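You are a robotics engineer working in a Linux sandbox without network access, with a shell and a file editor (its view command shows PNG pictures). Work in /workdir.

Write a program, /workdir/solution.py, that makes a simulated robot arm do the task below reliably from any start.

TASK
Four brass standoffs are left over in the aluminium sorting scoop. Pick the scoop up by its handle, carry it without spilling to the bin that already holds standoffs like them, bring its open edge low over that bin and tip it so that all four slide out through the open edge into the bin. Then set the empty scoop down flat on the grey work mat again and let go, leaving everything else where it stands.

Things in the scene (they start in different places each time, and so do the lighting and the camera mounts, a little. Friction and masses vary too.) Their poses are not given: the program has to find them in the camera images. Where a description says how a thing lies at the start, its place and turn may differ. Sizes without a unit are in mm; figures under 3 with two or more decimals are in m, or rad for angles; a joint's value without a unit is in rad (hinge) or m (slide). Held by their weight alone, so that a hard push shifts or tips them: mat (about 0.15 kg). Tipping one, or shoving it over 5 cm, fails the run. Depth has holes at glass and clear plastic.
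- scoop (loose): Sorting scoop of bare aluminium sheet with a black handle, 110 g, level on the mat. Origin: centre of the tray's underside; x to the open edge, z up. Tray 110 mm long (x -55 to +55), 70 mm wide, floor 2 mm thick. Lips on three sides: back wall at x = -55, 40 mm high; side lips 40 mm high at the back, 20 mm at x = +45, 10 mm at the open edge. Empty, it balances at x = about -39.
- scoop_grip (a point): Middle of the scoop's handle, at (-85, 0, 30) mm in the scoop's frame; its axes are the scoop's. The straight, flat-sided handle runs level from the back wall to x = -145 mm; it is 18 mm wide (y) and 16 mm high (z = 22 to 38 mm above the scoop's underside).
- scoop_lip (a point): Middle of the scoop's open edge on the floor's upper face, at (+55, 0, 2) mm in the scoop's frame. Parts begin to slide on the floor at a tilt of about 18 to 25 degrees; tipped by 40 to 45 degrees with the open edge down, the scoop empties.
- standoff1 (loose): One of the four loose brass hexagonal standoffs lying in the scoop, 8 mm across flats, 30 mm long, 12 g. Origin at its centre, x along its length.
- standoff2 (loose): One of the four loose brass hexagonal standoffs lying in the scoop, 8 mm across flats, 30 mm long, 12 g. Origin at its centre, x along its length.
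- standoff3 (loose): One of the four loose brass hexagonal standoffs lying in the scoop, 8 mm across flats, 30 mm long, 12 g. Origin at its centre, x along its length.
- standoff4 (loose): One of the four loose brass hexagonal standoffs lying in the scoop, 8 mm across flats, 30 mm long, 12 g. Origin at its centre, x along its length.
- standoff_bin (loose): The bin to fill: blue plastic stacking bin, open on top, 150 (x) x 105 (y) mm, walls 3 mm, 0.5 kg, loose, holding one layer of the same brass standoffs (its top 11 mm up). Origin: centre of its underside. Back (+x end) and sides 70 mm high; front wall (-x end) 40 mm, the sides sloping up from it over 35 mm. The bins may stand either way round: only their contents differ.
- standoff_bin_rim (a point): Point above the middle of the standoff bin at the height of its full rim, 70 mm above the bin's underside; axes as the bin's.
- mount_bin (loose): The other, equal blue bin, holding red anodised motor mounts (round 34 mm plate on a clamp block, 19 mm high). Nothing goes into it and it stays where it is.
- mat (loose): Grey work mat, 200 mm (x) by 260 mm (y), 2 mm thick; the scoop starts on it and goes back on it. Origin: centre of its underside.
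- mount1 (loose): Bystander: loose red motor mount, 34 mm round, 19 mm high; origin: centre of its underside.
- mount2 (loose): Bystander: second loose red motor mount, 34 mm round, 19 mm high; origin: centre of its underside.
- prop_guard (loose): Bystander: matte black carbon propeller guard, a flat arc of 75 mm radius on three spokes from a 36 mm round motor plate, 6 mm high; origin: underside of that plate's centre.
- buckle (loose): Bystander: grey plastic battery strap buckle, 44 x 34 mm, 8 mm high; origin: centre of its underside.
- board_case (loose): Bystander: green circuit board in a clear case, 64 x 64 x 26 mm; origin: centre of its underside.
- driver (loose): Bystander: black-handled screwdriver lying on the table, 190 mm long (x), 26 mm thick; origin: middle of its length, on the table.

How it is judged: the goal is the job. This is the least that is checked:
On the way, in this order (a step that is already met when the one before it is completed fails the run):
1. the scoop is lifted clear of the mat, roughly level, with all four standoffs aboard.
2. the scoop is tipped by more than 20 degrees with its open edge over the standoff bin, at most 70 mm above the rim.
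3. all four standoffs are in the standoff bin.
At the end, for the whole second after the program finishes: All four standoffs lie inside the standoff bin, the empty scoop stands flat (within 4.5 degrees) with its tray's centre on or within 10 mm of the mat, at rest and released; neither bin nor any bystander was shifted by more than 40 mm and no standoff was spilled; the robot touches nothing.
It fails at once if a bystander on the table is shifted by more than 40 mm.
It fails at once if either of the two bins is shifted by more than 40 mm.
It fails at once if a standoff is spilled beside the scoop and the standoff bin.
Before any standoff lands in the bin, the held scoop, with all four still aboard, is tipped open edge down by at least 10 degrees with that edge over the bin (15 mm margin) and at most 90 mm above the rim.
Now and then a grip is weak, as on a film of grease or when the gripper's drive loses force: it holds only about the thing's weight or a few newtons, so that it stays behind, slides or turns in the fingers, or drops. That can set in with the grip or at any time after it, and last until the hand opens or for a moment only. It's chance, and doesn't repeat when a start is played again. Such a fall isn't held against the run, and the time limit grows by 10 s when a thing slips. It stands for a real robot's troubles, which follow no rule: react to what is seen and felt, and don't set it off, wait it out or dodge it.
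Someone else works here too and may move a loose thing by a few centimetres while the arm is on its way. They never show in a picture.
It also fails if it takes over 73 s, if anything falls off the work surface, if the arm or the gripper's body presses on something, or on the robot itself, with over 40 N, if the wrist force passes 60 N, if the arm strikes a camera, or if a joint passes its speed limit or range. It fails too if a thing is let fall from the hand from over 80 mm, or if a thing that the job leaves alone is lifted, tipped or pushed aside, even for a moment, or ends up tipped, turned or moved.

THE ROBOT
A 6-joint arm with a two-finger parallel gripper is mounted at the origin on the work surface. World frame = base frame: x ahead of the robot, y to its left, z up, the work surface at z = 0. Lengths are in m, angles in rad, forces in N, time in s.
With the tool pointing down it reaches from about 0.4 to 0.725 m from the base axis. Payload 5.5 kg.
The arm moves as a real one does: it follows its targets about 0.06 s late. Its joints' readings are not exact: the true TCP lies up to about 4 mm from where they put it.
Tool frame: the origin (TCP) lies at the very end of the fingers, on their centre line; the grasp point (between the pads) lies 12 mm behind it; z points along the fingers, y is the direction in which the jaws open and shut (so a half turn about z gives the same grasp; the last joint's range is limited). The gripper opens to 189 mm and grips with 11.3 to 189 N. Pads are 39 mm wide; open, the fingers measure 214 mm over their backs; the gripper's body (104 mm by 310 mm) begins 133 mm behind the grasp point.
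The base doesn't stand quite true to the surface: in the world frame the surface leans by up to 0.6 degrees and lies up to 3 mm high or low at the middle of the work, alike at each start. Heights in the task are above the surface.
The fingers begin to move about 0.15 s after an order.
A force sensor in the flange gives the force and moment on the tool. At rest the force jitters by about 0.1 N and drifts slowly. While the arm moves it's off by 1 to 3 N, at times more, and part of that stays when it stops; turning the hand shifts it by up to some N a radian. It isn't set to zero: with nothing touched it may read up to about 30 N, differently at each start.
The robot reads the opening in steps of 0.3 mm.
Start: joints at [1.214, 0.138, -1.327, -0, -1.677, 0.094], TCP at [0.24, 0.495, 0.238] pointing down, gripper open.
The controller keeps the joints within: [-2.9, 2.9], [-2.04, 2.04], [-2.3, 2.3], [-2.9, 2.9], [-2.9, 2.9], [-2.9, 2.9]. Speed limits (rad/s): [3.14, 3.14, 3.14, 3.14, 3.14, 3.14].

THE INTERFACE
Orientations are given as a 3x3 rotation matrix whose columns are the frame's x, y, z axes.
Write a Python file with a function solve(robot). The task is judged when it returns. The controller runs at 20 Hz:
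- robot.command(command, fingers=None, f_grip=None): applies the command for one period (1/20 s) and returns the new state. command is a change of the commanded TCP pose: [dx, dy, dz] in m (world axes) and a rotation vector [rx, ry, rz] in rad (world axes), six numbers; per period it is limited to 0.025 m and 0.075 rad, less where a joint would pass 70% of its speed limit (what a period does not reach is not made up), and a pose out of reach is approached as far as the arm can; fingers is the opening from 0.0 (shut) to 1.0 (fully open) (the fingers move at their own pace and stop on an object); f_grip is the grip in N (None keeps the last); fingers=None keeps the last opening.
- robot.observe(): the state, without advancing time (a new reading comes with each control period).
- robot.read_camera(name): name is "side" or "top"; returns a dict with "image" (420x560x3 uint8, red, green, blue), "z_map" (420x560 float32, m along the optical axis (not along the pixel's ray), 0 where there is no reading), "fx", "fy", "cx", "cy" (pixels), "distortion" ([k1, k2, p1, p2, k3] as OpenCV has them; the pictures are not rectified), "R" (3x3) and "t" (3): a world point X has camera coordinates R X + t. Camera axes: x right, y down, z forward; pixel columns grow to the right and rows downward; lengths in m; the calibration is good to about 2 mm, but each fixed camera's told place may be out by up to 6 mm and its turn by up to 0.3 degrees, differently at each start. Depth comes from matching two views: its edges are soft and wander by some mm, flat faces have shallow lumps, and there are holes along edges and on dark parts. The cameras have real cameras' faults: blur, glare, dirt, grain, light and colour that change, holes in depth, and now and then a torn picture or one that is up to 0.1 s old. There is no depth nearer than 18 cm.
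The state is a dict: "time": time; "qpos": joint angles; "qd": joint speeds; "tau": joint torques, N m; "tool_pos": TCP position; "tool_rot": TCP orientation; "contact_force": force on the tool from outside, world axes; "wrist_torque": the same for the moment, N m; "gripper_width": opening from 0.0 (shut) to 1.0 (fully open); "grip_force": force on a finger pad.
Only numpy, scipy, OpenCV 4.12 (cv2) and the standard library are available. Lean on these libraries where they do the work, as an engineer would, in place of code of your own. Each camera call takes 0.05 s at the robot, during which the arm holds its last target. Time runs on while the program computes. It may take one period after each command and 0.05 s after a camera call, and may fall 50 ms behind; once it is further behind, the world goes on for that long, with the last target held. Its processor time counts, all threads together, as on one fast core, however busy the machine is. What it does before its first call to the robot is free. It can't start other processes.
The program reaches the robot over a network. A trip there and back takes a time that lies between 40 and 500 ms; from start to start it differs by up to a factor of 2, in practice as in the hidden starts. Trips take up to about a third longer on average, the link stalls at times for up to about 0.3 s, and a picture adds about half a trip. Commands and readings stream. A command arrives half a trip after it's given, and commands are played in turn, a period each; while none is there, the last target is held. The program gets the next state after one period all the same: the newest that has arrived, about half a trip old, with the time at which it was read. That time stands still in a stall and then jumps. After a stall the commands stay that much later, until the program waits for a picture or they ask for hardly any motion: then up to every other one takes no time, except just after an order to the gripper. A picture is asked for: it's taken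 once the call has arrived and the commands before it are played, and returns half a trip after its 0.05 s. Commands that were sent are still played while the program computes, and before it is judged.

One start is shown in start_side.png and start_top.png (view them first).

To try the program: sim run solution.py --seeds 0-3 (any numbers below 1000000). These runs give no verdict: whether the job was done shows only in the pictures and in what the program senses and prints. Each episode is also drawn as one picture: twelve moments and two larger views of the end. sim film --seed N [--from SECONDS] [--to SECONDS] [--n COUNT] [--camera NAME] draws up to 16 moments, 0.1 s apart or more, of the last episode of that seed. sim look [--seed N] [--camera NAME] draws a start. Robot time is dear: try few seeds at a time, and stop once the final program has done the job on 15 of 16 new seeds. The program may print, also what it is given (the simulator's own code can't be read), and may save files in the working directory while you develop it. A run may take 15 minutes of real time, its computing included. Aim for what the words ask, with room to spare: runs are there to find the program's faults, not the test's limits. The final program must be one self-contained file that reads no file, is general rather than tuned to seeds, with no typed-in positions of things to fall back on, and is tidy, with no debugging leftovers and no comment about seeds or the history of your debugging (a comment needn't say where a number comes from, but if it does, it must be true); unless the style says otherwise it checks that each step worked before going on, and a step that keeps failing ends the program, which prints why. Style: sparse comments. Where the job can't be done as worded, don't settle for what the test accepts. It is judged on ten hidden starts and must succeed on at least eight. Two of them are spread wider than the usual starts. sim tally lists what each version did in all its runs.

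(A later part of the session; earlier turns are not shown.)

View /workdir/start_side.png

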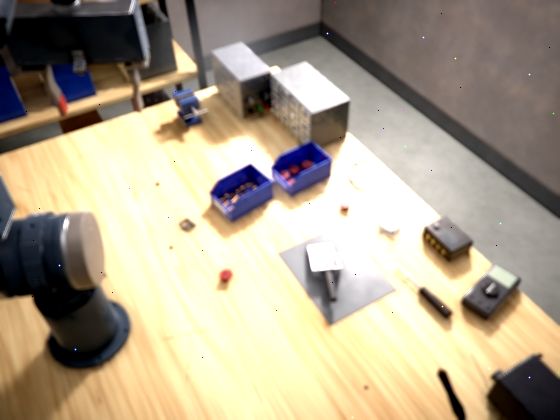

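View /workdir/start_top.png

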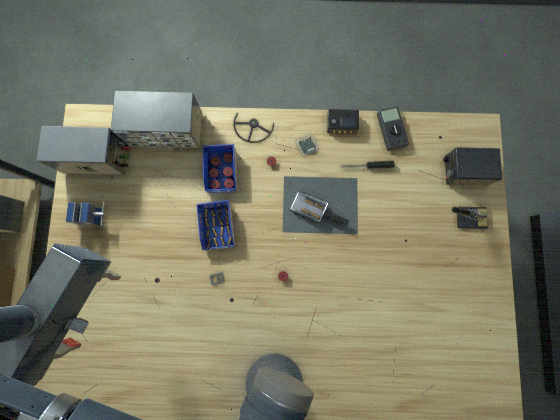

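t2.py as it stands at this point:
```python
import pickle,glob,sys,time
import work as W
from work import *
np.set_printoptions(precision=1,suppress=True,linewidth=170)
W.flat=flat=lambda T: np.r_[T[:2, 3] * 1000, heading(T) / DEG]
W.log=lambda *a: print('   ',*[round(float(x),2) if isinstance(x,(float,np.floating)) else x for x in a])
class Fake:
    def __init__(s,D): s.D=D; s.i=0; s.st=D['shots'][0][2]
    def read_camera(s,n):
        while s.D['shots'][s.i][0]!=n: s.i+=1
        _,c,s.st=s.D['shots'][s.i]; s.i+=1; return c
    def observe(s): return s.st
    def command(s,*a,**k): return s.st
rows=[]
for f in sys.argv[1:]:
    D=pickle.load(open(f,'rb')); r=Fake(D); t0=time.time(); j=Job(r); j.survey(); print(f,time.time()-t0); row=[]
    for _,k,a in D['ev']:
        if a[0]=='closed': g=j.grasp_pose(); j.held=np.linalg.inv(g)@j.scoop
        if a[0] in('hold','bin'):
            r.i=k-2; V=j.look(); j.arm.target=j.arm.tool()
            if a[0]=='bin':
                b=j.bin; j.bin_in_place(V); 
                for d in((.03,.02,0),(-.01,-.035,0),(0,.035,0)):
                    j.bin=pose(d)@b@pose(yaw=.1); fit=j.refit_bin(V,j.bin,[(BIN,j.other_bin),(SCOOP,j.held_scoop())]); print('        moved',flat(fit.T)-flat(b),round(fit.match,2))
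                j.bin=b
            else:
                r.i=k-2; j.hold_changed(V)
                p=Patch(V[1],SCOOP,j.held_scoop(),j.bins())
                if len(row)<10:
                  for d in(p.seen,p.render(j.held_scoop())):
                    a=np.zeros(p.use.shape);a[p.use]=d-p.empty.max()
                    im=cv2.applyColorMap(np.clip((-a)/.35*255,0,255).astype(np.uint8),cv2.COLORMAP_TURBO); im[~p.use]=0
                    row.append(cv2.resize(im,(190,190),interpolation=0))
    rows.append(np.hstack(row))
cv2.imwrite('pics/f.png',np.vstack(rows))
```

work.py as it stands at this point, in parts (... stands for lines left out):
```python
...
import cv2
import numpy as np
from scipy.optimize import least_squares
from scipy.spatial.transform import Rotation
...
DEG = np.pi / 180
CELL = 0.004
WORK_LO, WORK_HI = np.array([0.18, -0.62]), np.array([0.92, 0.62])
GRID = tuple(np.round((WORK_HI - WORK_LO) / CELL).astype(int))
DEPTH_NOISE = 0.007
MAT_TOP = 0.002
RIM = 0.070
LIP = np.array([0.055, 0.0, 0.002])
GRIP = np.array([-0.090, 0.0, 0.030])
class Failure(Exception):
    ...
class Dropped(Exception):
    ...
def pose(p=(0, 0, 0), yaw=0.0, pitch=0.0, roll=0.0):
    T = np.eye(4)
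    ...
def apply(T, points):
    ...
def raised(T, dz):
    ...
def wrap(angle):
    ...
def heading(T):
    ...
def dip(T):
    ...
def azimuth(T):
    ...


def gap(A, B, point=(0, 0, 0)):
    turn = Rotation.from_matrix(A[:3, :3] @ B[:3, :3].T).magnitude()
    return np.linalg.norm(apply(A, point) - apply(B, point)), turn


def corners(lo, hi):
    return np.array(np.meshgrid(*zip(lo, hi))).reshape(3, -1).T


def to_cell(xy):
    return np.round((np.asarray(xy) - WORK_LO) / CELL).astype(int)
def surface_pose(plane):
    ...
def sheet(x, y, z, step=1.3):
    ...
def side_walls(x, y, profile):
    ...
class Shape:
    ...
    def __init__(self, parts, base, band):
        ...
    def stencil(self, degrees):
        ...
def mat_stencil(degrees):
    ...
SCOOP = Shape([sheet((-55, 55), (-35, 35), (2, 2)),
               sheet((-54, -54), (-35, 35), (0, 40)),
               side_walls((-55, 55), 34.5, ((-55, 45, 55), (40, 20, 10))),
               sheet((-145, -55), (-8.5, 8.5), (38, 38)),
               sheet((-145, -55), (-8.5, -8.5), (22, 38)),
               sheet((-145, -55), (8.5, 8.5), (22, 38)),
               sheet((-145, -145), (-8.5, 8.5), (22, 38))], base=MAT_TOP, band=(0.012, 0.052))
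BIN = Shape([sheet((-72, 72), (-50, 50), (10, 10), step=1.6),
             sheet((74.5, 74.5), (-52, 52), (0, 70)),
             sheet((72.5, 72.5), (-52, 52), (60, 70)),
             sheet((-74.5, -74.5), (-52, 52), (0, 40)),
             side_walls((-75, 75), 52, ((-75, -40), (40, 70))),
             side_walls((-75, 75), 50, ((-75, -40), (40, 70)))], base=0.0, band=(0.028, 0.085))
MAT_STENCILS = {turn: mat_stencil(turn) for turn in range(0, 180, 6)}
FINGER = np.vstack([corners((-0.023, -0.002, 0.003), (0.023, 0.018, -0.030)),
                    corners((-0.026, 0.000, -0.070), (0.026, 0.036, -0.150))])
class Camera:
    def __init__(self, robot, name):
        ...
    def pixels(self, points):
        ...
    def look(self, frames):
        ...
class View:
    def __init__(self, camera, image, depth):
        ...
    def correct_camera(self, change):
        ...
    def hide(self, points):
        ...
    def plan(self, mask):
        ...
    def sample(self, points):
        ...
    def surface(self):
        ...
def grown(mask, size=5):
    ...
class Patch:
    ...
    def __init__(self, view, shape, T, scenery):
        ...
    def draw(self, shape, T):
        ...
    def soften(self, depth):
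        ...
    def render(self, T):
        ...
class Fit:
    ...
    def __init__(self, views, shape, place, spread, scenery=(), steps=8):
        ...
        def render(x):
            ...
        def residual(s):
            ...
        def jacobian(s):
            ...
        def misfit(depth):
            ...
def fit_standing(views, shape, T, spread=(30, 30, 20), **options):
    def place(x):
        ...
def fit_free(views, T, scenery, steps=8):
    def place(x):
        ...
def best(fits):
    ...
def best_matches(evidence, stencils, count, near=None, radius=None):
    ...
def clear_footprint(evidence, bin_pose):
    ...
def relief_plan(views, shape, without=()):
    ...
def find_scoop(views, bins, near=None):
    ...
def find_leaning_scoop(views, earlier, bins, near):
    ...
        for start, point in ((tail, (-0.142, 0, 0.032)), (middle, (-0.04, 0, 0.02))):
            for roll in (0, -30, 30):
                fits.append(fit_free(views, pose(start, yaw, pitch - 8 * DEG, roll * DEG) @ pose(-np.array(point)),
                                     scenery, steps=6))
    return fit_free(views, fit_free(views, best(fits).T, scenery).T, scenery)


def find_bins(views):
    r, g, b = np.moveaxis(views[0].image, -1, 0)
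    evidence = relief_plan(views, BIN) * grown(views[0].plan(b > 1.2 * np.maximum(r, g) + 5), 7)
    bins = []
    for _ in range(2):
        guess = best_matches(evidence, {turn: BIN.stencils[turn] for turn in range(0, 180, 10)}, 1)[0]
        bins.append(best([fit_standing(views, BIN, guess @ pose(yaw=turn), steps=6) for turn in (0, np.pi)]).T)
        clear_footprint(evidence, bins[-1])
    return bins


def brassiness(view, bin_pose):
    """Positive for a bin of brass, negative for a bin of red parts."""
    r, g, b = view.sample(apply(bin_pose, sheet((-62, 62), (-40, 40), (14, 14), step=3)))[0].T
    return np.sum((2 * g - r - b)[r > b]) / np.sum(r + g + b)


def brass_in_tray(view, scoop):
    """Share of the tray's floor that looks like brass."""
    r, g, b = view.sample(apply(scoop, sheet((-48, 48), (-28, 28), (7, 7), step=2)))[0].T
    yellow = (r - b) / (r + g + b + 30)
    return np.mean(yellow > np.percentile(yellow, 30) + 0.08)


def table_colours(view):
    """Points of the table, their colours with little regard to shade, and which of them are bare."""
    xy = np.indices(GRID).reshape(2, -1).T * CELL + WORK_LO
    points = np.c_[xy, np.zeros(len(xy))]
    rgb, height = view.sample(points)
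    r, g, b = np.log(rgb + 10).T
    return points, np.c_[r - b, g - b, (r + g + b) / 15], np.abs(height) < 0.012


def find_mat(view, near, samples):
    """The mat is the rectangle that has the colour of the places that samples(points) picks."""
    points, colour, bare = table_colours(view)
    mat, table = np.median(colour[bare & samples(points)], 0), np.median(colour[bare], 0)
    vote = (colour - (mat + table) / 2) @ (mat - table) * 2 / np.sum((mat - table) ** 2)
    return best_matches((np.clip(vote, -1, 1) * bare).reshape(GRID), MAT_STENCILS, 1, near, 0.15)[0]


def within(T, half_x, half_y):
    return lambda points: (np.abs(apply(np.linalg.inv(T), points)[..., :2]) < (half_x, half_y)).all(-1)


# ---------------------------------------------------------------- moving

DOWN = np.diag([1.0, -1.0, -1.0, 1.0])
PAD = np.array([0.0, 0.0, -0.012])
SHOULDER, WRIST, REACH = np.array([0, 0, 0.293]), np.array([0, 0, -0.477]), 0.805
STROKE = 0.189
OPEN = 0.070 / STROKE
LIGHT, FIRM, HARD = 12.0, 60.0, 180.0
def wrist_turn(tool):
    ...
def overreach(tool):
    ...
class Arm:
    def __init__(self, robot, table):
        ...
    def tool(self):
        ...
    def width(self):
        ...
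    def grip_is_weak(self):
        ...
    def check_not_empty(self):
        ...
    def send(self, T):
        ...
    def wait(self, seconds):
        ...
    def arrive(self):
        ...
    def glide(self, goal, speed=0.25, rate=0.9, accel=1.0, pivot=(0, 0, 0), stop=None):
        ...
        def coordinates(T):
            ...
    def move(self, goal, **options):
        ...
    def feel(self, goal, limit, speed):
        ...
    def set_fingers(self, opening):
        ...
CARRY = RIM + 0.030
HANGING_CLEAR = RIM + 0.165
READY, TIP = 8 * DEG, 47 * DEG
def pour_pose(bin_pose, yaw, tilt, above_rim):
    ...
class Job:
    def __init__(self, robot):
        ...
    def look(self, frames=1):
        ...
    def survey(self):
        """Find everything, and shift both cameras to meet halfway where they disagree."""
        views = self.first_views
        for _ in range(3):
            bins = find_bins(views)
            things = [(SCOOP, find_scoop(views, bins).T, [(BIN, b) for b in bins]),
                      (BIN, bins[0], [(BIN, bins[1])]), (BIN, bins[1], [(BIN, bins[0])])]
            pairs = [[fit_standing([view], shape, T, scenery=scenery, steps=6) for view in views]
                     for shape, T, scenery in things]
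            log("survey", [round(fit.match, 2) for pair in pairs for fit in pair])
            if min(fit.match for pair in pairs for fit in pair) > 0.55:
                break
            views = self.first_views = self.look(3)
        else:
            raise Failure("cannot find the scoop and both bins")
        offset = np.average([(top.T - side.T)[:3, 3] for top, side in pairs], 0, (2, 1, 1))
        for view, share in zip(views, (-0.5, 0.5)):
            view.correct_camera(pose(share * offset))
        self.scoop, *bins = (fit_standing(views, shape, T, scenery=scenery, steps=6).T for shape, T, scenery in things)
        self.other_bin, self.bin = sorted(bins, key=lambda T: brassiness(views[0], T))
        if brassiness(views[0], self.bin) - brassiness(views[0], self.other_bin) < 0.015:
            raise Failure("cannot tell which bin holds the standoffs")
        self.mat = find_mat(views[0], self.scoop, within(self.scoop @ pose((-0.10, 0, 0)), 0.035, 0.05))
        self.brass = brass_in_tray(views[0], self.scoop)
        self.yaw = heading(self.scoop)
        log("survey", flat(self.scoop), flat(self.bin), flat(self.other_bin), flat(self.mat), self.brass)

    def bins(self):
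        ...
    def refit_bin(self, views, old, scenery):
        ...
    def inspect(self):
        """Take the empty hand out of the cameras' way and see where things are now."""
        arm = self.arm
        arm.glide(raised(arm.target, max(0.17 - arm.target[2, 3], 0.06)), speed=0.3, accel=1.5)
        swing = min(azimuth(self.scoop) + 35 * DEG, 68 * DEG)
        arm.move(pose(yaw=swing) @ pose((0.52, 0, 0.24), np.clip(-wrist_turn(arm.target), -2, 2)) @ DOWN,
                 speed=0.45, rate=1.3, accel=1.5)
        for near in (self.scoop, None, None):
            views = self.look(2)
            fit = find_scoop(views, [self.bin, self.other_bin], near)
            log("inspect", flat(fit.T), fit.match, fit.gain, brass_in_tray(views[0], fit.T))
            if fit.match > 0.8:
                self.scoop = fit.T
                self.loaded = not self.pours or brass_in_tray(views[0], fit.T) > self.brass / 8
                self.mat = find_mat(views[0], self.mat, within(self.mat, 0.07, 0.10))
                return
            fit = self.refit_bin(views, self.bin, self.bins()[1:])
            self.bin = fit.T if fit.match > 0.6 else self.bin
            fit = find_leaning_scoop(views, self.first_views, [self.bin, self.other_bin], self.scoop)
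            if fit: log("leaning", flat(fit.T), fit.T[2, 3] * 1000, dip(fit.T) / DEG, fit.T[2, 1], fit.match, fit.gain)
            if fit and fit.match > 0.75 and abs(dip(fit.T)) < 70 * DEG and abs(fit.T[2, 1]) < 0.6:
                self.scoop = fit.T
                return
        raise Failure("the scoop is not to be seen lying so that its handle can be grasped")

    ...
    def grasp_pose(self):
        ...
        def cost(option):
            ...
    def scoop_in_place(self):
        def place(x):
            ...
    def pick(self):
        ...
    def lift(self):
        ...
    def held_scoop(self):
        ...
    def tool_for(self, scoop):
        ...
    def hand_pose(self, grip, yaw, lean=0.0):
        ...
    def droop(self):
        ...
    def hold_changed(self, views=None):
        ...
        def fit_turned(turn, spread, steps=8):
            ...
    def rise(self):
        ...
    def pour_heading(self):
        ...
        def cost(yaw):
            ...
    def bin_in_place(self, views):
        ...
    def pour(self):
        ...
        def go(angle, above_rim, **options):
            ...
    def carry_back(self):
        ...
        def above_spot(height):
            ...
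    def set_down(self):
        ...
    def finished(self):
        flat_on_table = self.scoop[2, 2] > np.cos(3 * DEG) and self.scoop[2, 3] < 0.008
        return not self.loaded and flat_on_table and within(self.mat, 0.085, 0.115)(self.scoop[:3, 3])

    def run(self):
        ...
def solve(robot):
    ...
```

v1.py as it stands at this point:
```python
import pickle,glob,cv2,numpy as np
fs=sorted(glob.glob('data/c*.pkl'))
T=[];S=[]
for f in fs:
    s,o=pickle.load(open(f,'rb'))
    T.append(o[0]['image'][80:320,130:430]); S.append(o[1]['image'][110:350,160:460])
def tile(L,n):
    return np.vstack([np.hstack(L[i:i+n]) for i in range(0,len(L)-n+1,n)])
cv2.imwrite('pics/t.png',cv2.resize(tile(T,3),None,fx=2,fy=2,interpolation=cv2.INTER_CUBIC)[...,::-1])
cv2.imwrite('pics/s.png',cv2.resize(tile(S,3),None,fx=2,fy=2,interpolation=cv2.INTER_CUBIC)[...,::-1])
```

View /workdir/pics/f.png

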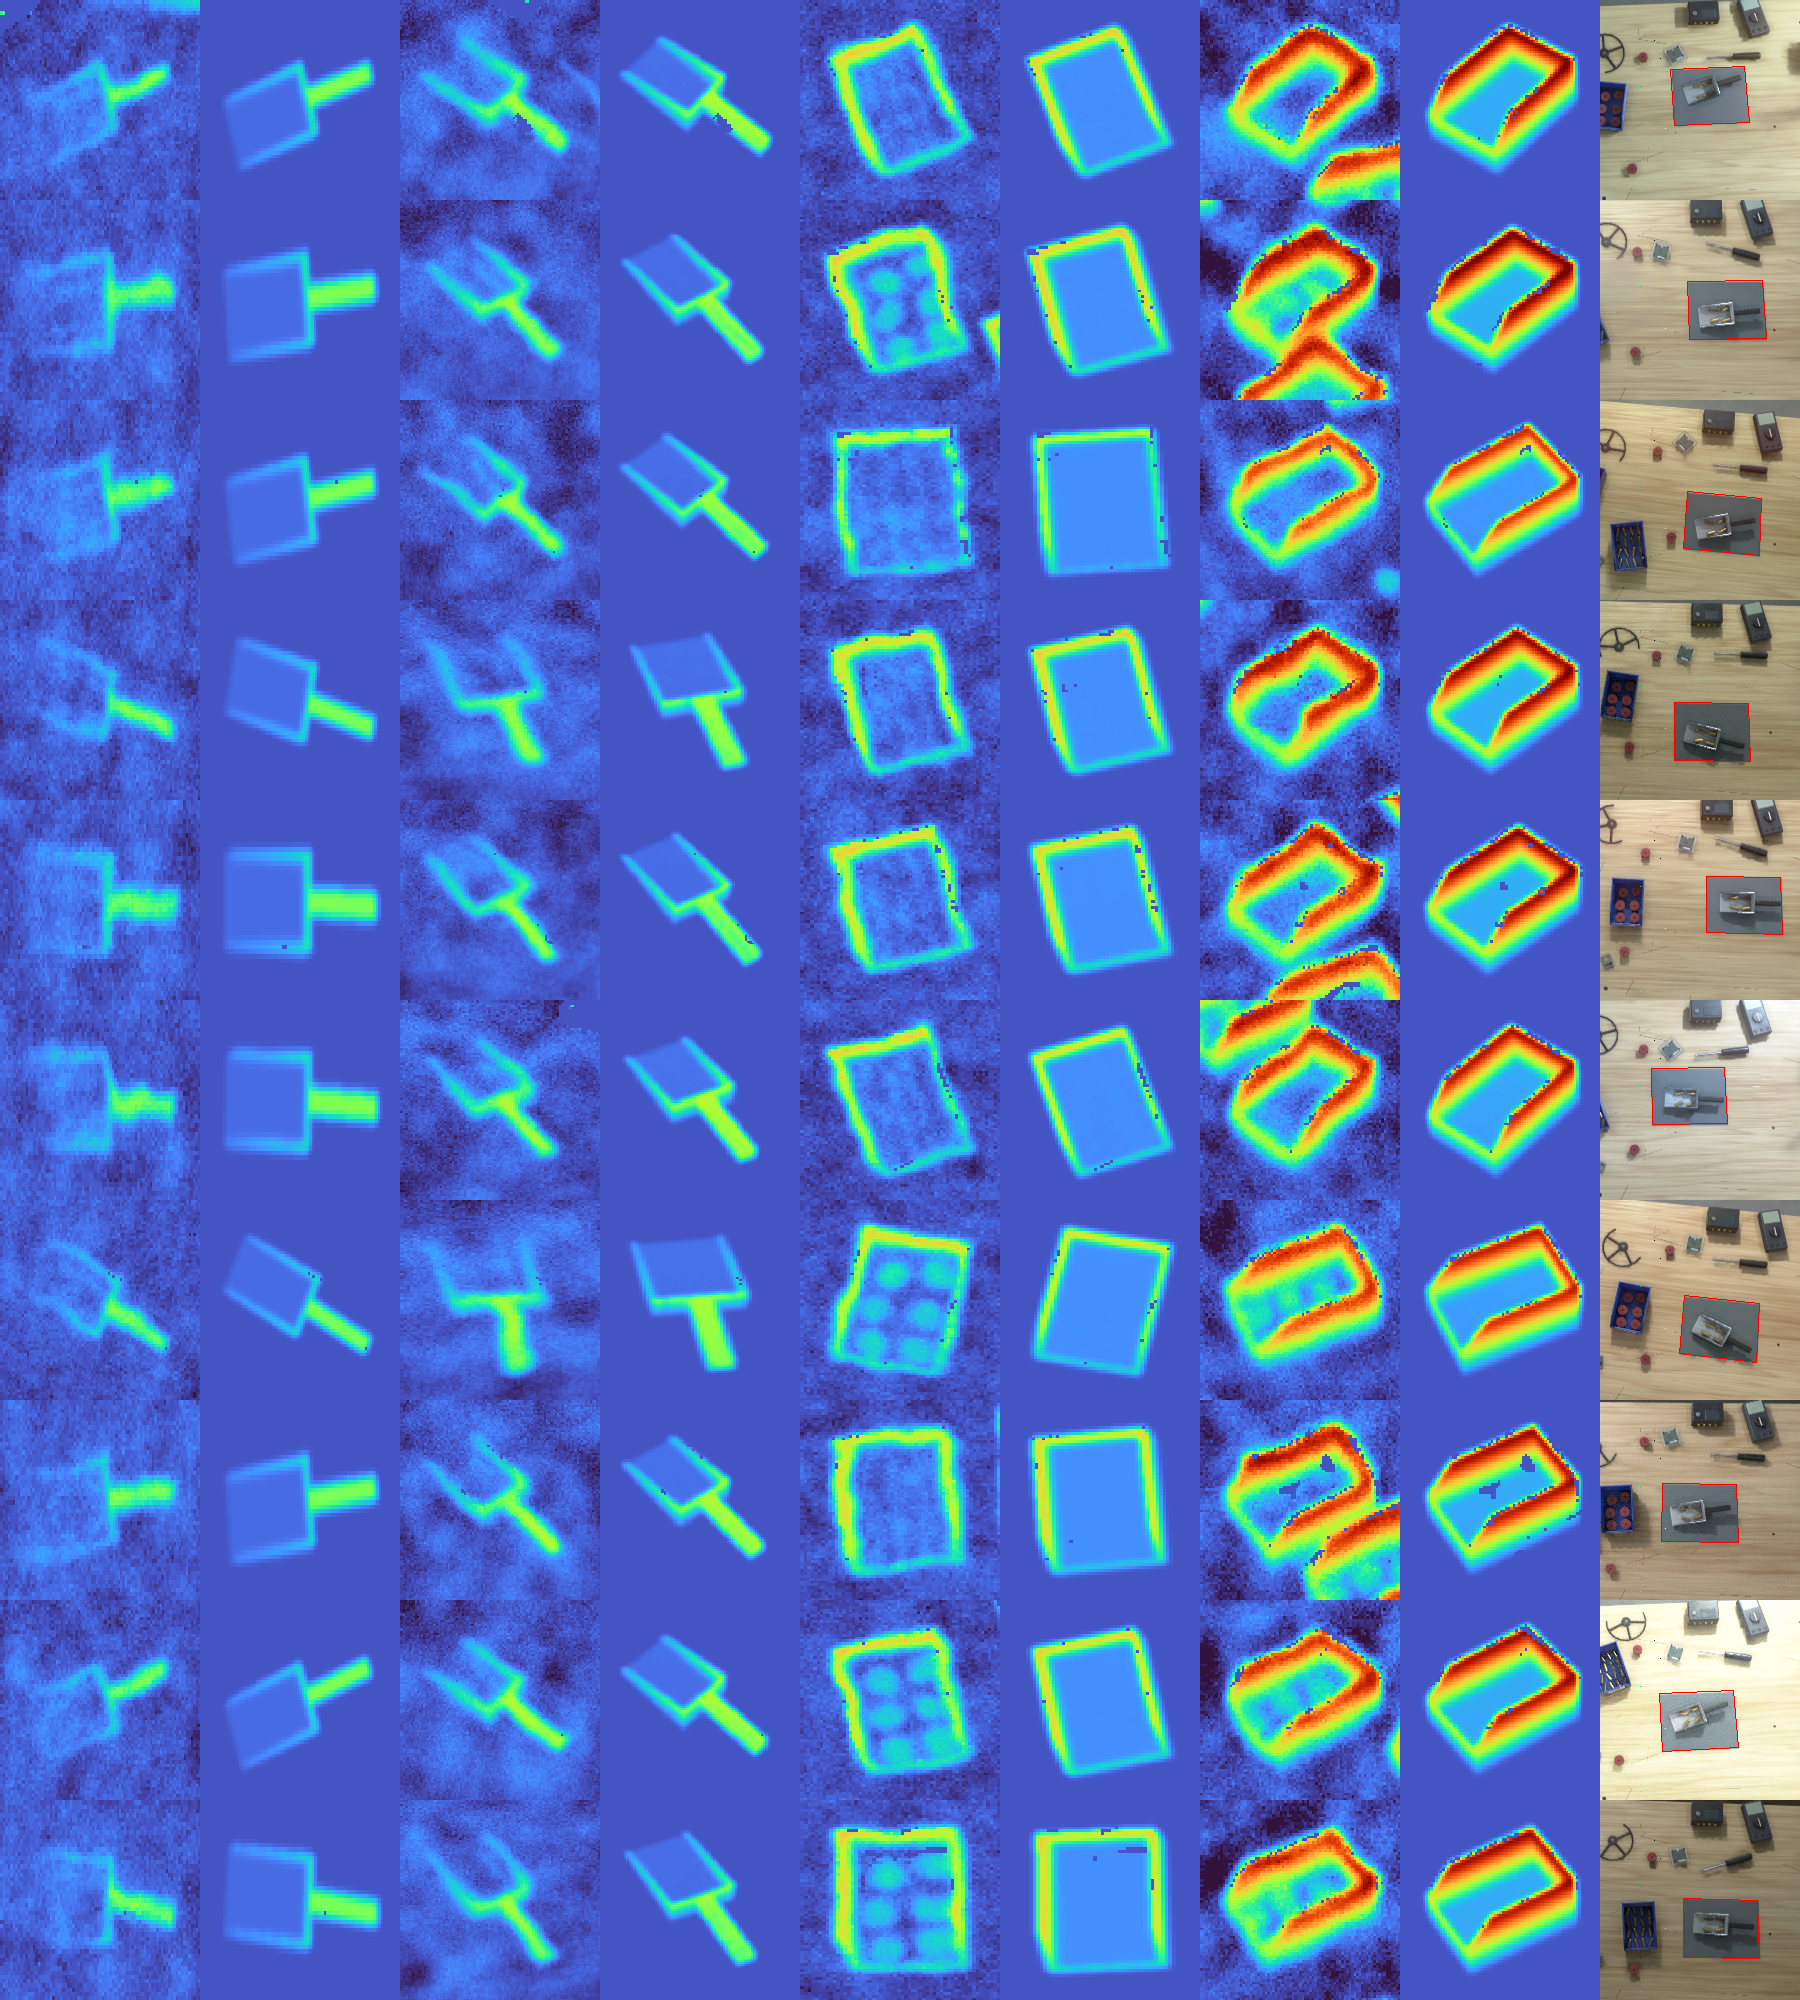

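```bash
cd /workdir; cat > t3.py <<'E'
exec(open('t2.py').read().split('rows=[]')[0])
D=pickle.load(open('data/r_396_23181.pk','rb')); j=Job(Fake(D)); V=j.first_views
r,g,b=np.moveaxis(V[0].image,-1,0); blue=V[0].plan(b>1.2*np.maximum(r,g)+5); e=relief_plan(V,BIN)
for T in best_matches(e*grown(blue,7),BIN.stencils,5):
    f=fit_standing(V,BIN,T); print(flat(T),flat(f.T),f.match,f.gain)
cv2.imwrite('pics/f.png',np.vstack([cv2.resize(np.dstack([blue*255,e*120,e*0]).astype(np.uint8)[::-1,::-1],(930,555)),cv2.resize(V[0].image[...,::-1].astype(np.uint8),(930,697))]))
E
python3 t3.py
```

View /workdir/pics/f.png

```text
[556. 248. -20.] [553.3 248.  -19.2] 0.8571931058740767 8877.781
[512. 264. 160.] [552.8 247.5 161.6] 0.7547734930737552 6987.602
[600. 232. 160.] [574.6 240.8 161.1] 0.7105915692525682 6523.1714
[524. 152. 160.] [524.6 153.2 160.9] 0.3791469194312796 -2692.9727
[588. 344. -20.] [587.8 340.2 -20.9] 0.3900071890726096 -1945.9766
```

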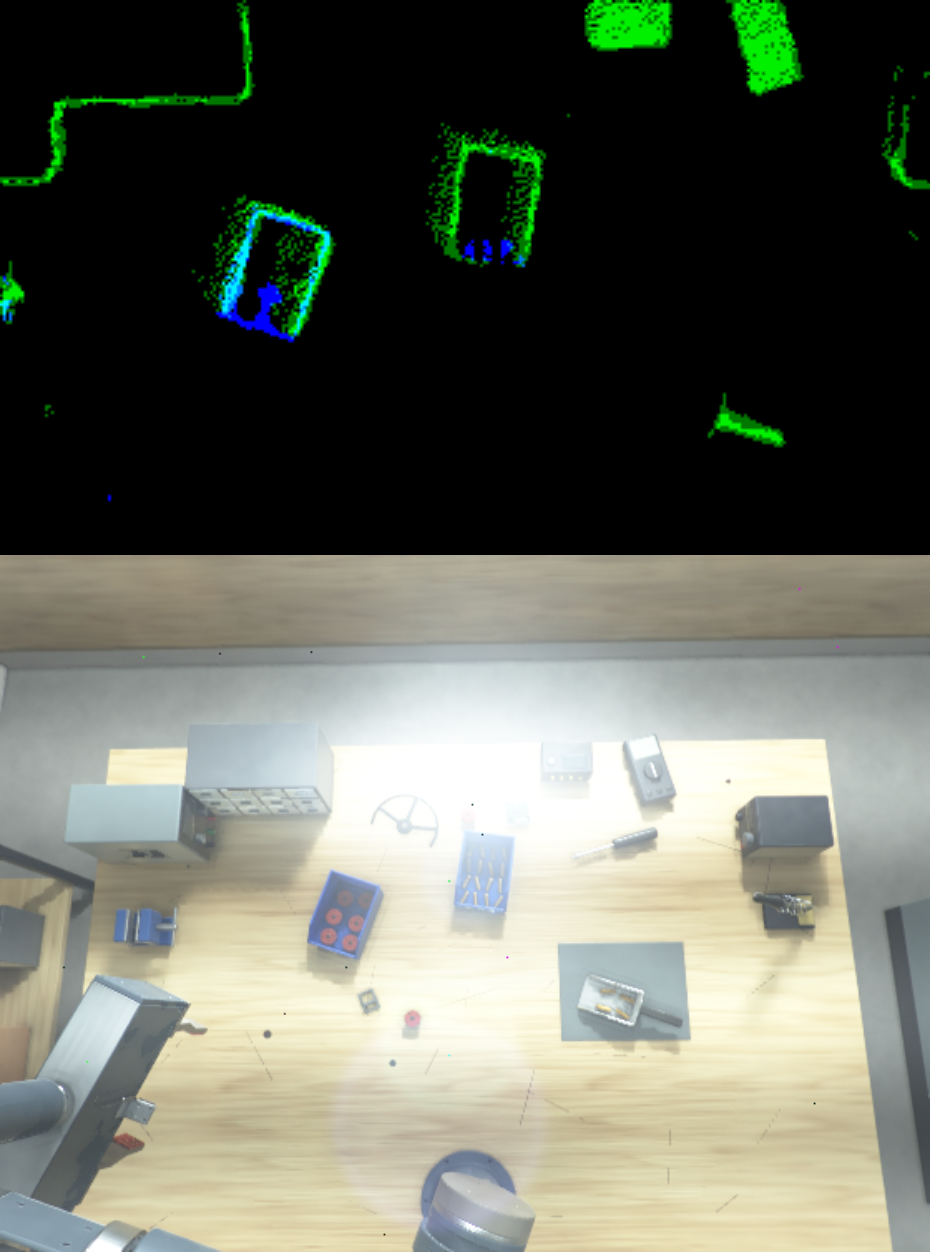

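```bash
cd /workdir; python3 - <<'E'
s=open('work.py').read()
a=s.index("def find_bins(");b=s.index("def brass_in_tray")
s=s[:a]+'''def find_bins(views):
    evidence, bins = relief_plan(views, BIN), []
    for _ in range(2):
        scenery = [(BIN, b) for b in bins]
        guesses = best_matches(evidence, {turn: BIN.stencils[turn] for turn in range(0, 180, 10)}, 3)
        rough = best([fit_standing(views, BIN, T, scenery=scenery, steps=2) for T in guesses]).T
        bins.append(best([fit_standing(views, BIN, rough @ pose(yaw=turn), scenery=scenery, steps=5)
                          for turn in (0, np.pi)]).T)
        clear_footprint(evidence, bins[-1])
    return bins


def brassiness(views, bin_pose):
    """Positive for a bin of brass, negative for a bin of red parts."""
    contents = apply(bin_pose, sheet((-62, 62), (-40, 40), (14, 14), step=3))
    r, g, b = np.vstack([view.sample(contents)[0] for view in views]).T
    return np.mean((2 * g - r - b) / (r + g + b + 30) * (r > b))


'''+s[b:]
a=s.index("def table_colours(");b=s.index("def within(")
s=s[:a]+'''def find_mat(views, near, known):
    """The mat is the rectangle that has the colour of the places picked by known(points)."""
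    points = np.c_[np.indices(GRID).reshape(2, -1).T * CELL + WORK_LO, np.zeros(np.prod(GRID))]
    evidence, on_mat = np.zeros(len(points)), known(points)
    for view in views:
        rgb, height = view.sample(points)
        r, g, b = np.log(rgb + 10).T
        colour, bare = np.c_[r - b, g - b, (r + g + b) / 15], np.abs(height) < 0.012
        if (bare & on_mat).sum() > 20:
            mat, table = np.median(colour[bare & on_mat], 0), np.median(colour[bare], 0)
            vote = 2 * (colour - (mat + table) / 2) @ (mat - table) / (np.sum((mat - table) ** 2) + 0.01)
            evidence += np.clip(vote, -1, 1) * bare
    return best_matches(evidence.reshape(GRID), MAT_STENCILS, 1, near, 0.15)[0]


'''+s[b:]
a=s.index("def within(");b=s.index("# ---------------------------------------------------------------- moving")
s=s[:a].rstrip()+"\n\n\n"+s[b:]
s=s.replace('''def corners(lo, hi):''','''def within(T, points, half_x, half_y):
    return (np.abs(apply(np.linalg.inv(T), points)[..., :2]) < (half_x, half_y)).all(-1)


def corners(lo, hi):''')
s=s.replace("brassiness(views[0], ","brassiness(views, ").replace("self.other_bin) < 0.015","self.other_bin) < 0.005")
s=s.replace("find_mat(views[0], self.scoop, within(self.scoop @ pose((-0.10, 0, 0)), 0.035, 0.05))","find_mat(views, self.scoop,\n                            lambda p: within(self.scoop, p, 0.075, 0.06) & ~within(self.scoop, p, 0.06, 0.043))")
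s=s.replace("find_mat(views[0], self.mat, within(self.mat, 0.07, 0.10))","find_mat(views, self.mat, lambda p: within(self.mat, p, 0.09, 0.12))")
s=s.replace("within(self.mat, 0.085, 0.115)(self.scoop[:3, 3])","within(self.mat, self.scoop[:3, 3], 0.085, 0.115)")
s=s.replace("flat(self.mat), self.brass)","flat(self.mat), self.brass, brassiness(views, self.bin), brassiness(views, self.other_bin))")
s=s.replace('[round(fit.match, 2) for pair','[round(float(fit.match), 2) for pair')
open('work.py','w').write(s)
E
cat > t4.py <<'E'
exec(open('t2.py').read().split('rows=[]')[0])
W.log=lambda *a: None
rng=np.random.default_rng(int(sys.argv[1]))
def load(f):
    D=pickle.load(open(f,'rb'))
    if f.endswith('pkl'): D=dict(shots=[(n,c,D[0]) for n,c in [(D[1][i]['name'],D[1][i]) for i in(0,1,2,4,6,3,5,7)]])
    return D
for f in sorted(glob.glob('data/c*.pkl'))[:int(sys.argv[2])]+sorted(glob.glob('data/r_*.pk')):
    D=load(f); t0=time.time(); j=Job(Fake(D)); j.survey(); t=time.time()-t0; V=j.first_views
    print(f[5:12],round(t,1),flat(j.scoop),flat(j.bin),'mat',flat(j.mat),'%.2f %.3f %.3f'%(j.brass,brassiness(V,j.bin),brassiness(V,j.other_bin)),end=' | ')
    im=V[0].image.copy(); vv,uu=np.indices((420,560))
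    for T in (j.other_bin,j.bin,j.mat,pose((0,.1,0))@j.mat):
        u,v=V[0].camera.pixels(T[None,:3,3])[0]+rng.normal(0,10,2)
        g=np.exp(-((uu-u)**2+(vv-v)**2)/2/60**2)[...,None]
        V[0].image=255*np.clip((im/255)**2.2+.6*g,0,1)**(1/2.2)
        m=find_mat(V,j.scoop,lambda p: within(j.scoop, p, 0.075, 0.06) & ~within(j.scoop, p, 0.06, 0.043))
        print('%.3f %d %.2f;'%(brassiness(V,j.bin)-brassiness(V,j.other_bin),gap(m,j.mat)[0]*1000,brass_in_tray(V[0],j.scoop)),end=' ')
    print()
E
python3 t4.py 0 10
```

```text
c0_877. 2.0 [ 607.1 -188.3  104. ] [558.3 331.2  21.3] mat [ 588. -224.   -0.] 0.20 0.001 -0.129 | 0.092 0 0.04; 0.093 0 0.19; 0.100 0 0.00; 0.098 0 0.00; 
c1_876. 1.7 [ 524.2 -239.6   94.5] [494.3 193.1  22.5] mat [ 544. -284.   -0.] 0.20 -0.002 -0.118 | 0.078 0 0.19; 0.079 0 0.17; 0.108 0 0.00; 0.103 0 0.00; 
c2_1830 1.8 [ 509.8 -219.1  103.2] [415.6  55.8  10.6] mat [ 524. -260.   -0.] 0.20 -0.017 -0.160 | 0.080 0 0.17; 0.085 4 0.07; 0.109 4 0.00; 0.092 4 0.00; 
c3_1825 1.9 [ 465.7 -192.    75.7] [578.5 364.2  16.7] mat [ 480. -232.   -0.] 0.24 -0.001 -0.156 | 0.099 0 0.05; 0.104 0 0.22; 0.108 0 0.00; 0.102 0 0.00; 
c4_1827 1.8 [ 558.5 -288.2   88.6] [609.4 276.4  14.7] mat [ 556. -324.   -0.] 0.18 -0.019 -0.166 | 0.093 0 0.12; 0.095 0 0.17; 0.110 4 0.00; 0.105 0 0.00; 
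c5_1828 2.0 [ 578.8 -123.4   84.7] [533.7 194.3  19.1] mat [ 584. -156.   -0.] 0.19 0.004 -0.096 | 0.061 0 0.18; 0.064 4 0.11; 0.088 4 0.00; 0.083 4 0.00; 
c6_3477 2.1 [ 495.4 -205.6   68.1] [491.3 386.4   3.3] mat [ 508. -240.   -0.] 0.18 0.004 -0.113 | 0.063 0 0.00; 0.070 0 0.18; 0.074 0 0.00; 0.066 0 0.00; 
c7_3474 1.7 [ 541.  -143.9   98.9] [519.5 247.    6. ] mat [ 548. -188.   -0.] 0.19 -0.011 -0.148 | 0.086 0 0.00; 0.088 0 0.14; 0.092 0 0.00; 0.090 0 0.00; 
c8_3483 2.3 [ 515.2 -134.4  106.3] [695.5 123.4  16.4] mat [ 504. -176.   -0.] 0.16 -0.001 -0.132 | 0.083 0 0.13; 0.087 0 0.06; 0.110 0 0.00; 0.098 0 0.00; 
c9_3480 1.9 [ 501.5 -235.8   86.1] [484.6   3.7   6.3] mat [ 488. -280.   -0.] 0.19 0.004 -0.107 | 0.052 0 0.15; 0.059 0 0.00; 0.084 0 0.00; 0.074 0 0.00; 
r_396_2 1.8 [ 378.8 -290.5   70.3] [641.1 -40.7  -8.6] mat [ 396. -320.   -0.] 0.14 -0.006 -0.081 | 0.064 0 0.13; 0.069 4 0.08; 0.074 0 0.00; 0.074 4 0.00; 
r_480_6 1.7 [ 465.6 -192.4   75.6] [578.1 364.2  16.4] mat [ 480. -232.   -0.] 0.24 -0.000 -0.156 | 0.101 0 0.06; 0.105 0 0.21; 0.109 0 0.00; 0.106 0 0.00; 
r_488_1 2.1 [ 501.7 -235.4   86.2] [484.5   3.2   6.9] mat [ 488. -280.   -0.] 0.19 0.004 -0.108 | 0.053 0 0.17; 0.055 0 0.01; 0.091 0 0.00; 0.071 0 0.00; 
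r_504_2 1.7 [ 515.9 -134.8  106. ] [695.1 123.6  16.6] mat [ 504. -176.   -0.] 0.16 -0.002 -0.132 | 0.083 0 0.14; 0.085 0 0.12; 0.099 0 0.00; 0.095 0 0.00; 
r_508_1 2.2 [ 495.7 -205.9   68. ] [491.4 386.4   3.3] mat [ 508. -240.   -0.] 0.19 0.004 -0.115 | 0.064 0 0.04; 0.070 0 0.19; 0.080 0 0.00; 0.071 0 0.00; 
r_524_1 1.8 [ 509.5 -219.2  103.4] [415.6  55.9  10.1] mat [ 524. -260.   -0.] 0.20 -0.017 -0.162 | 0.081 0 0.12; 0.083 0 0.07; 0.107 4 0.00; 0.091 4 0.00; 
r_544_6 2.2 [ 524.5 -239.6   94.2] [494.3 193.   22.2] mat [ 544. -284.   -0.] 0.20 -0.002 -0.116 | 0.076 0 0.19; 0.077 0 0.18; 0.111 0 0.00; 0.105 0 0.00; 
r_548_1 2.2 [ 541.4 -144.1   98.7] [519.7 246.7   5.8] mat [ 548. -188.   -0.] 0.19 -0.010 -0.147 | 0.085 0 0.00; 0.089 0 0.16; 0.092 0 0.00; 0.088 0 0.00; 
r_556_6 2.0 [ 559.1 -288.5   88.5] [610.1 276.5  14.8] mat [ 556. -324.   -0.] 0.19 -0.019 -0.162 | 0.089 0 0.11; 0.095 0 0.19; 0.106 4 0.00; 0.099 0 0.00; 
r_584_1 1.7 [ 577.9 -123.4   85.1] [533.7 194.6  19.1] mat [ 588. -156.   -0.] 0.19 0.004 -0.099 | 0.064 0 0.17; 0.065 0 0.14; 0.091 0 0.00; 0.078 0 0.00; 
r_588_6 2.3 [ 607.3 -189.   104.4] [558.2 331.   21.2] mat [ 588. -224.   -0.] 0.20 0.001 -0.127 | 0.091 0 0.04; 0.092 0 0.19; 0.104 0 0.00; 0.095 0 0.00; 
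r_628_2 2.0 [ 614.9 -108.    99. ] [638.8 227.1 -12.1] mat [ 628. -148.   -0.] 0.21 -0.002 -0.119 | 0.068 0 0.03; 0.069 0 0.11; 0.075 0 0.00; 0.070 0 0.00;
```

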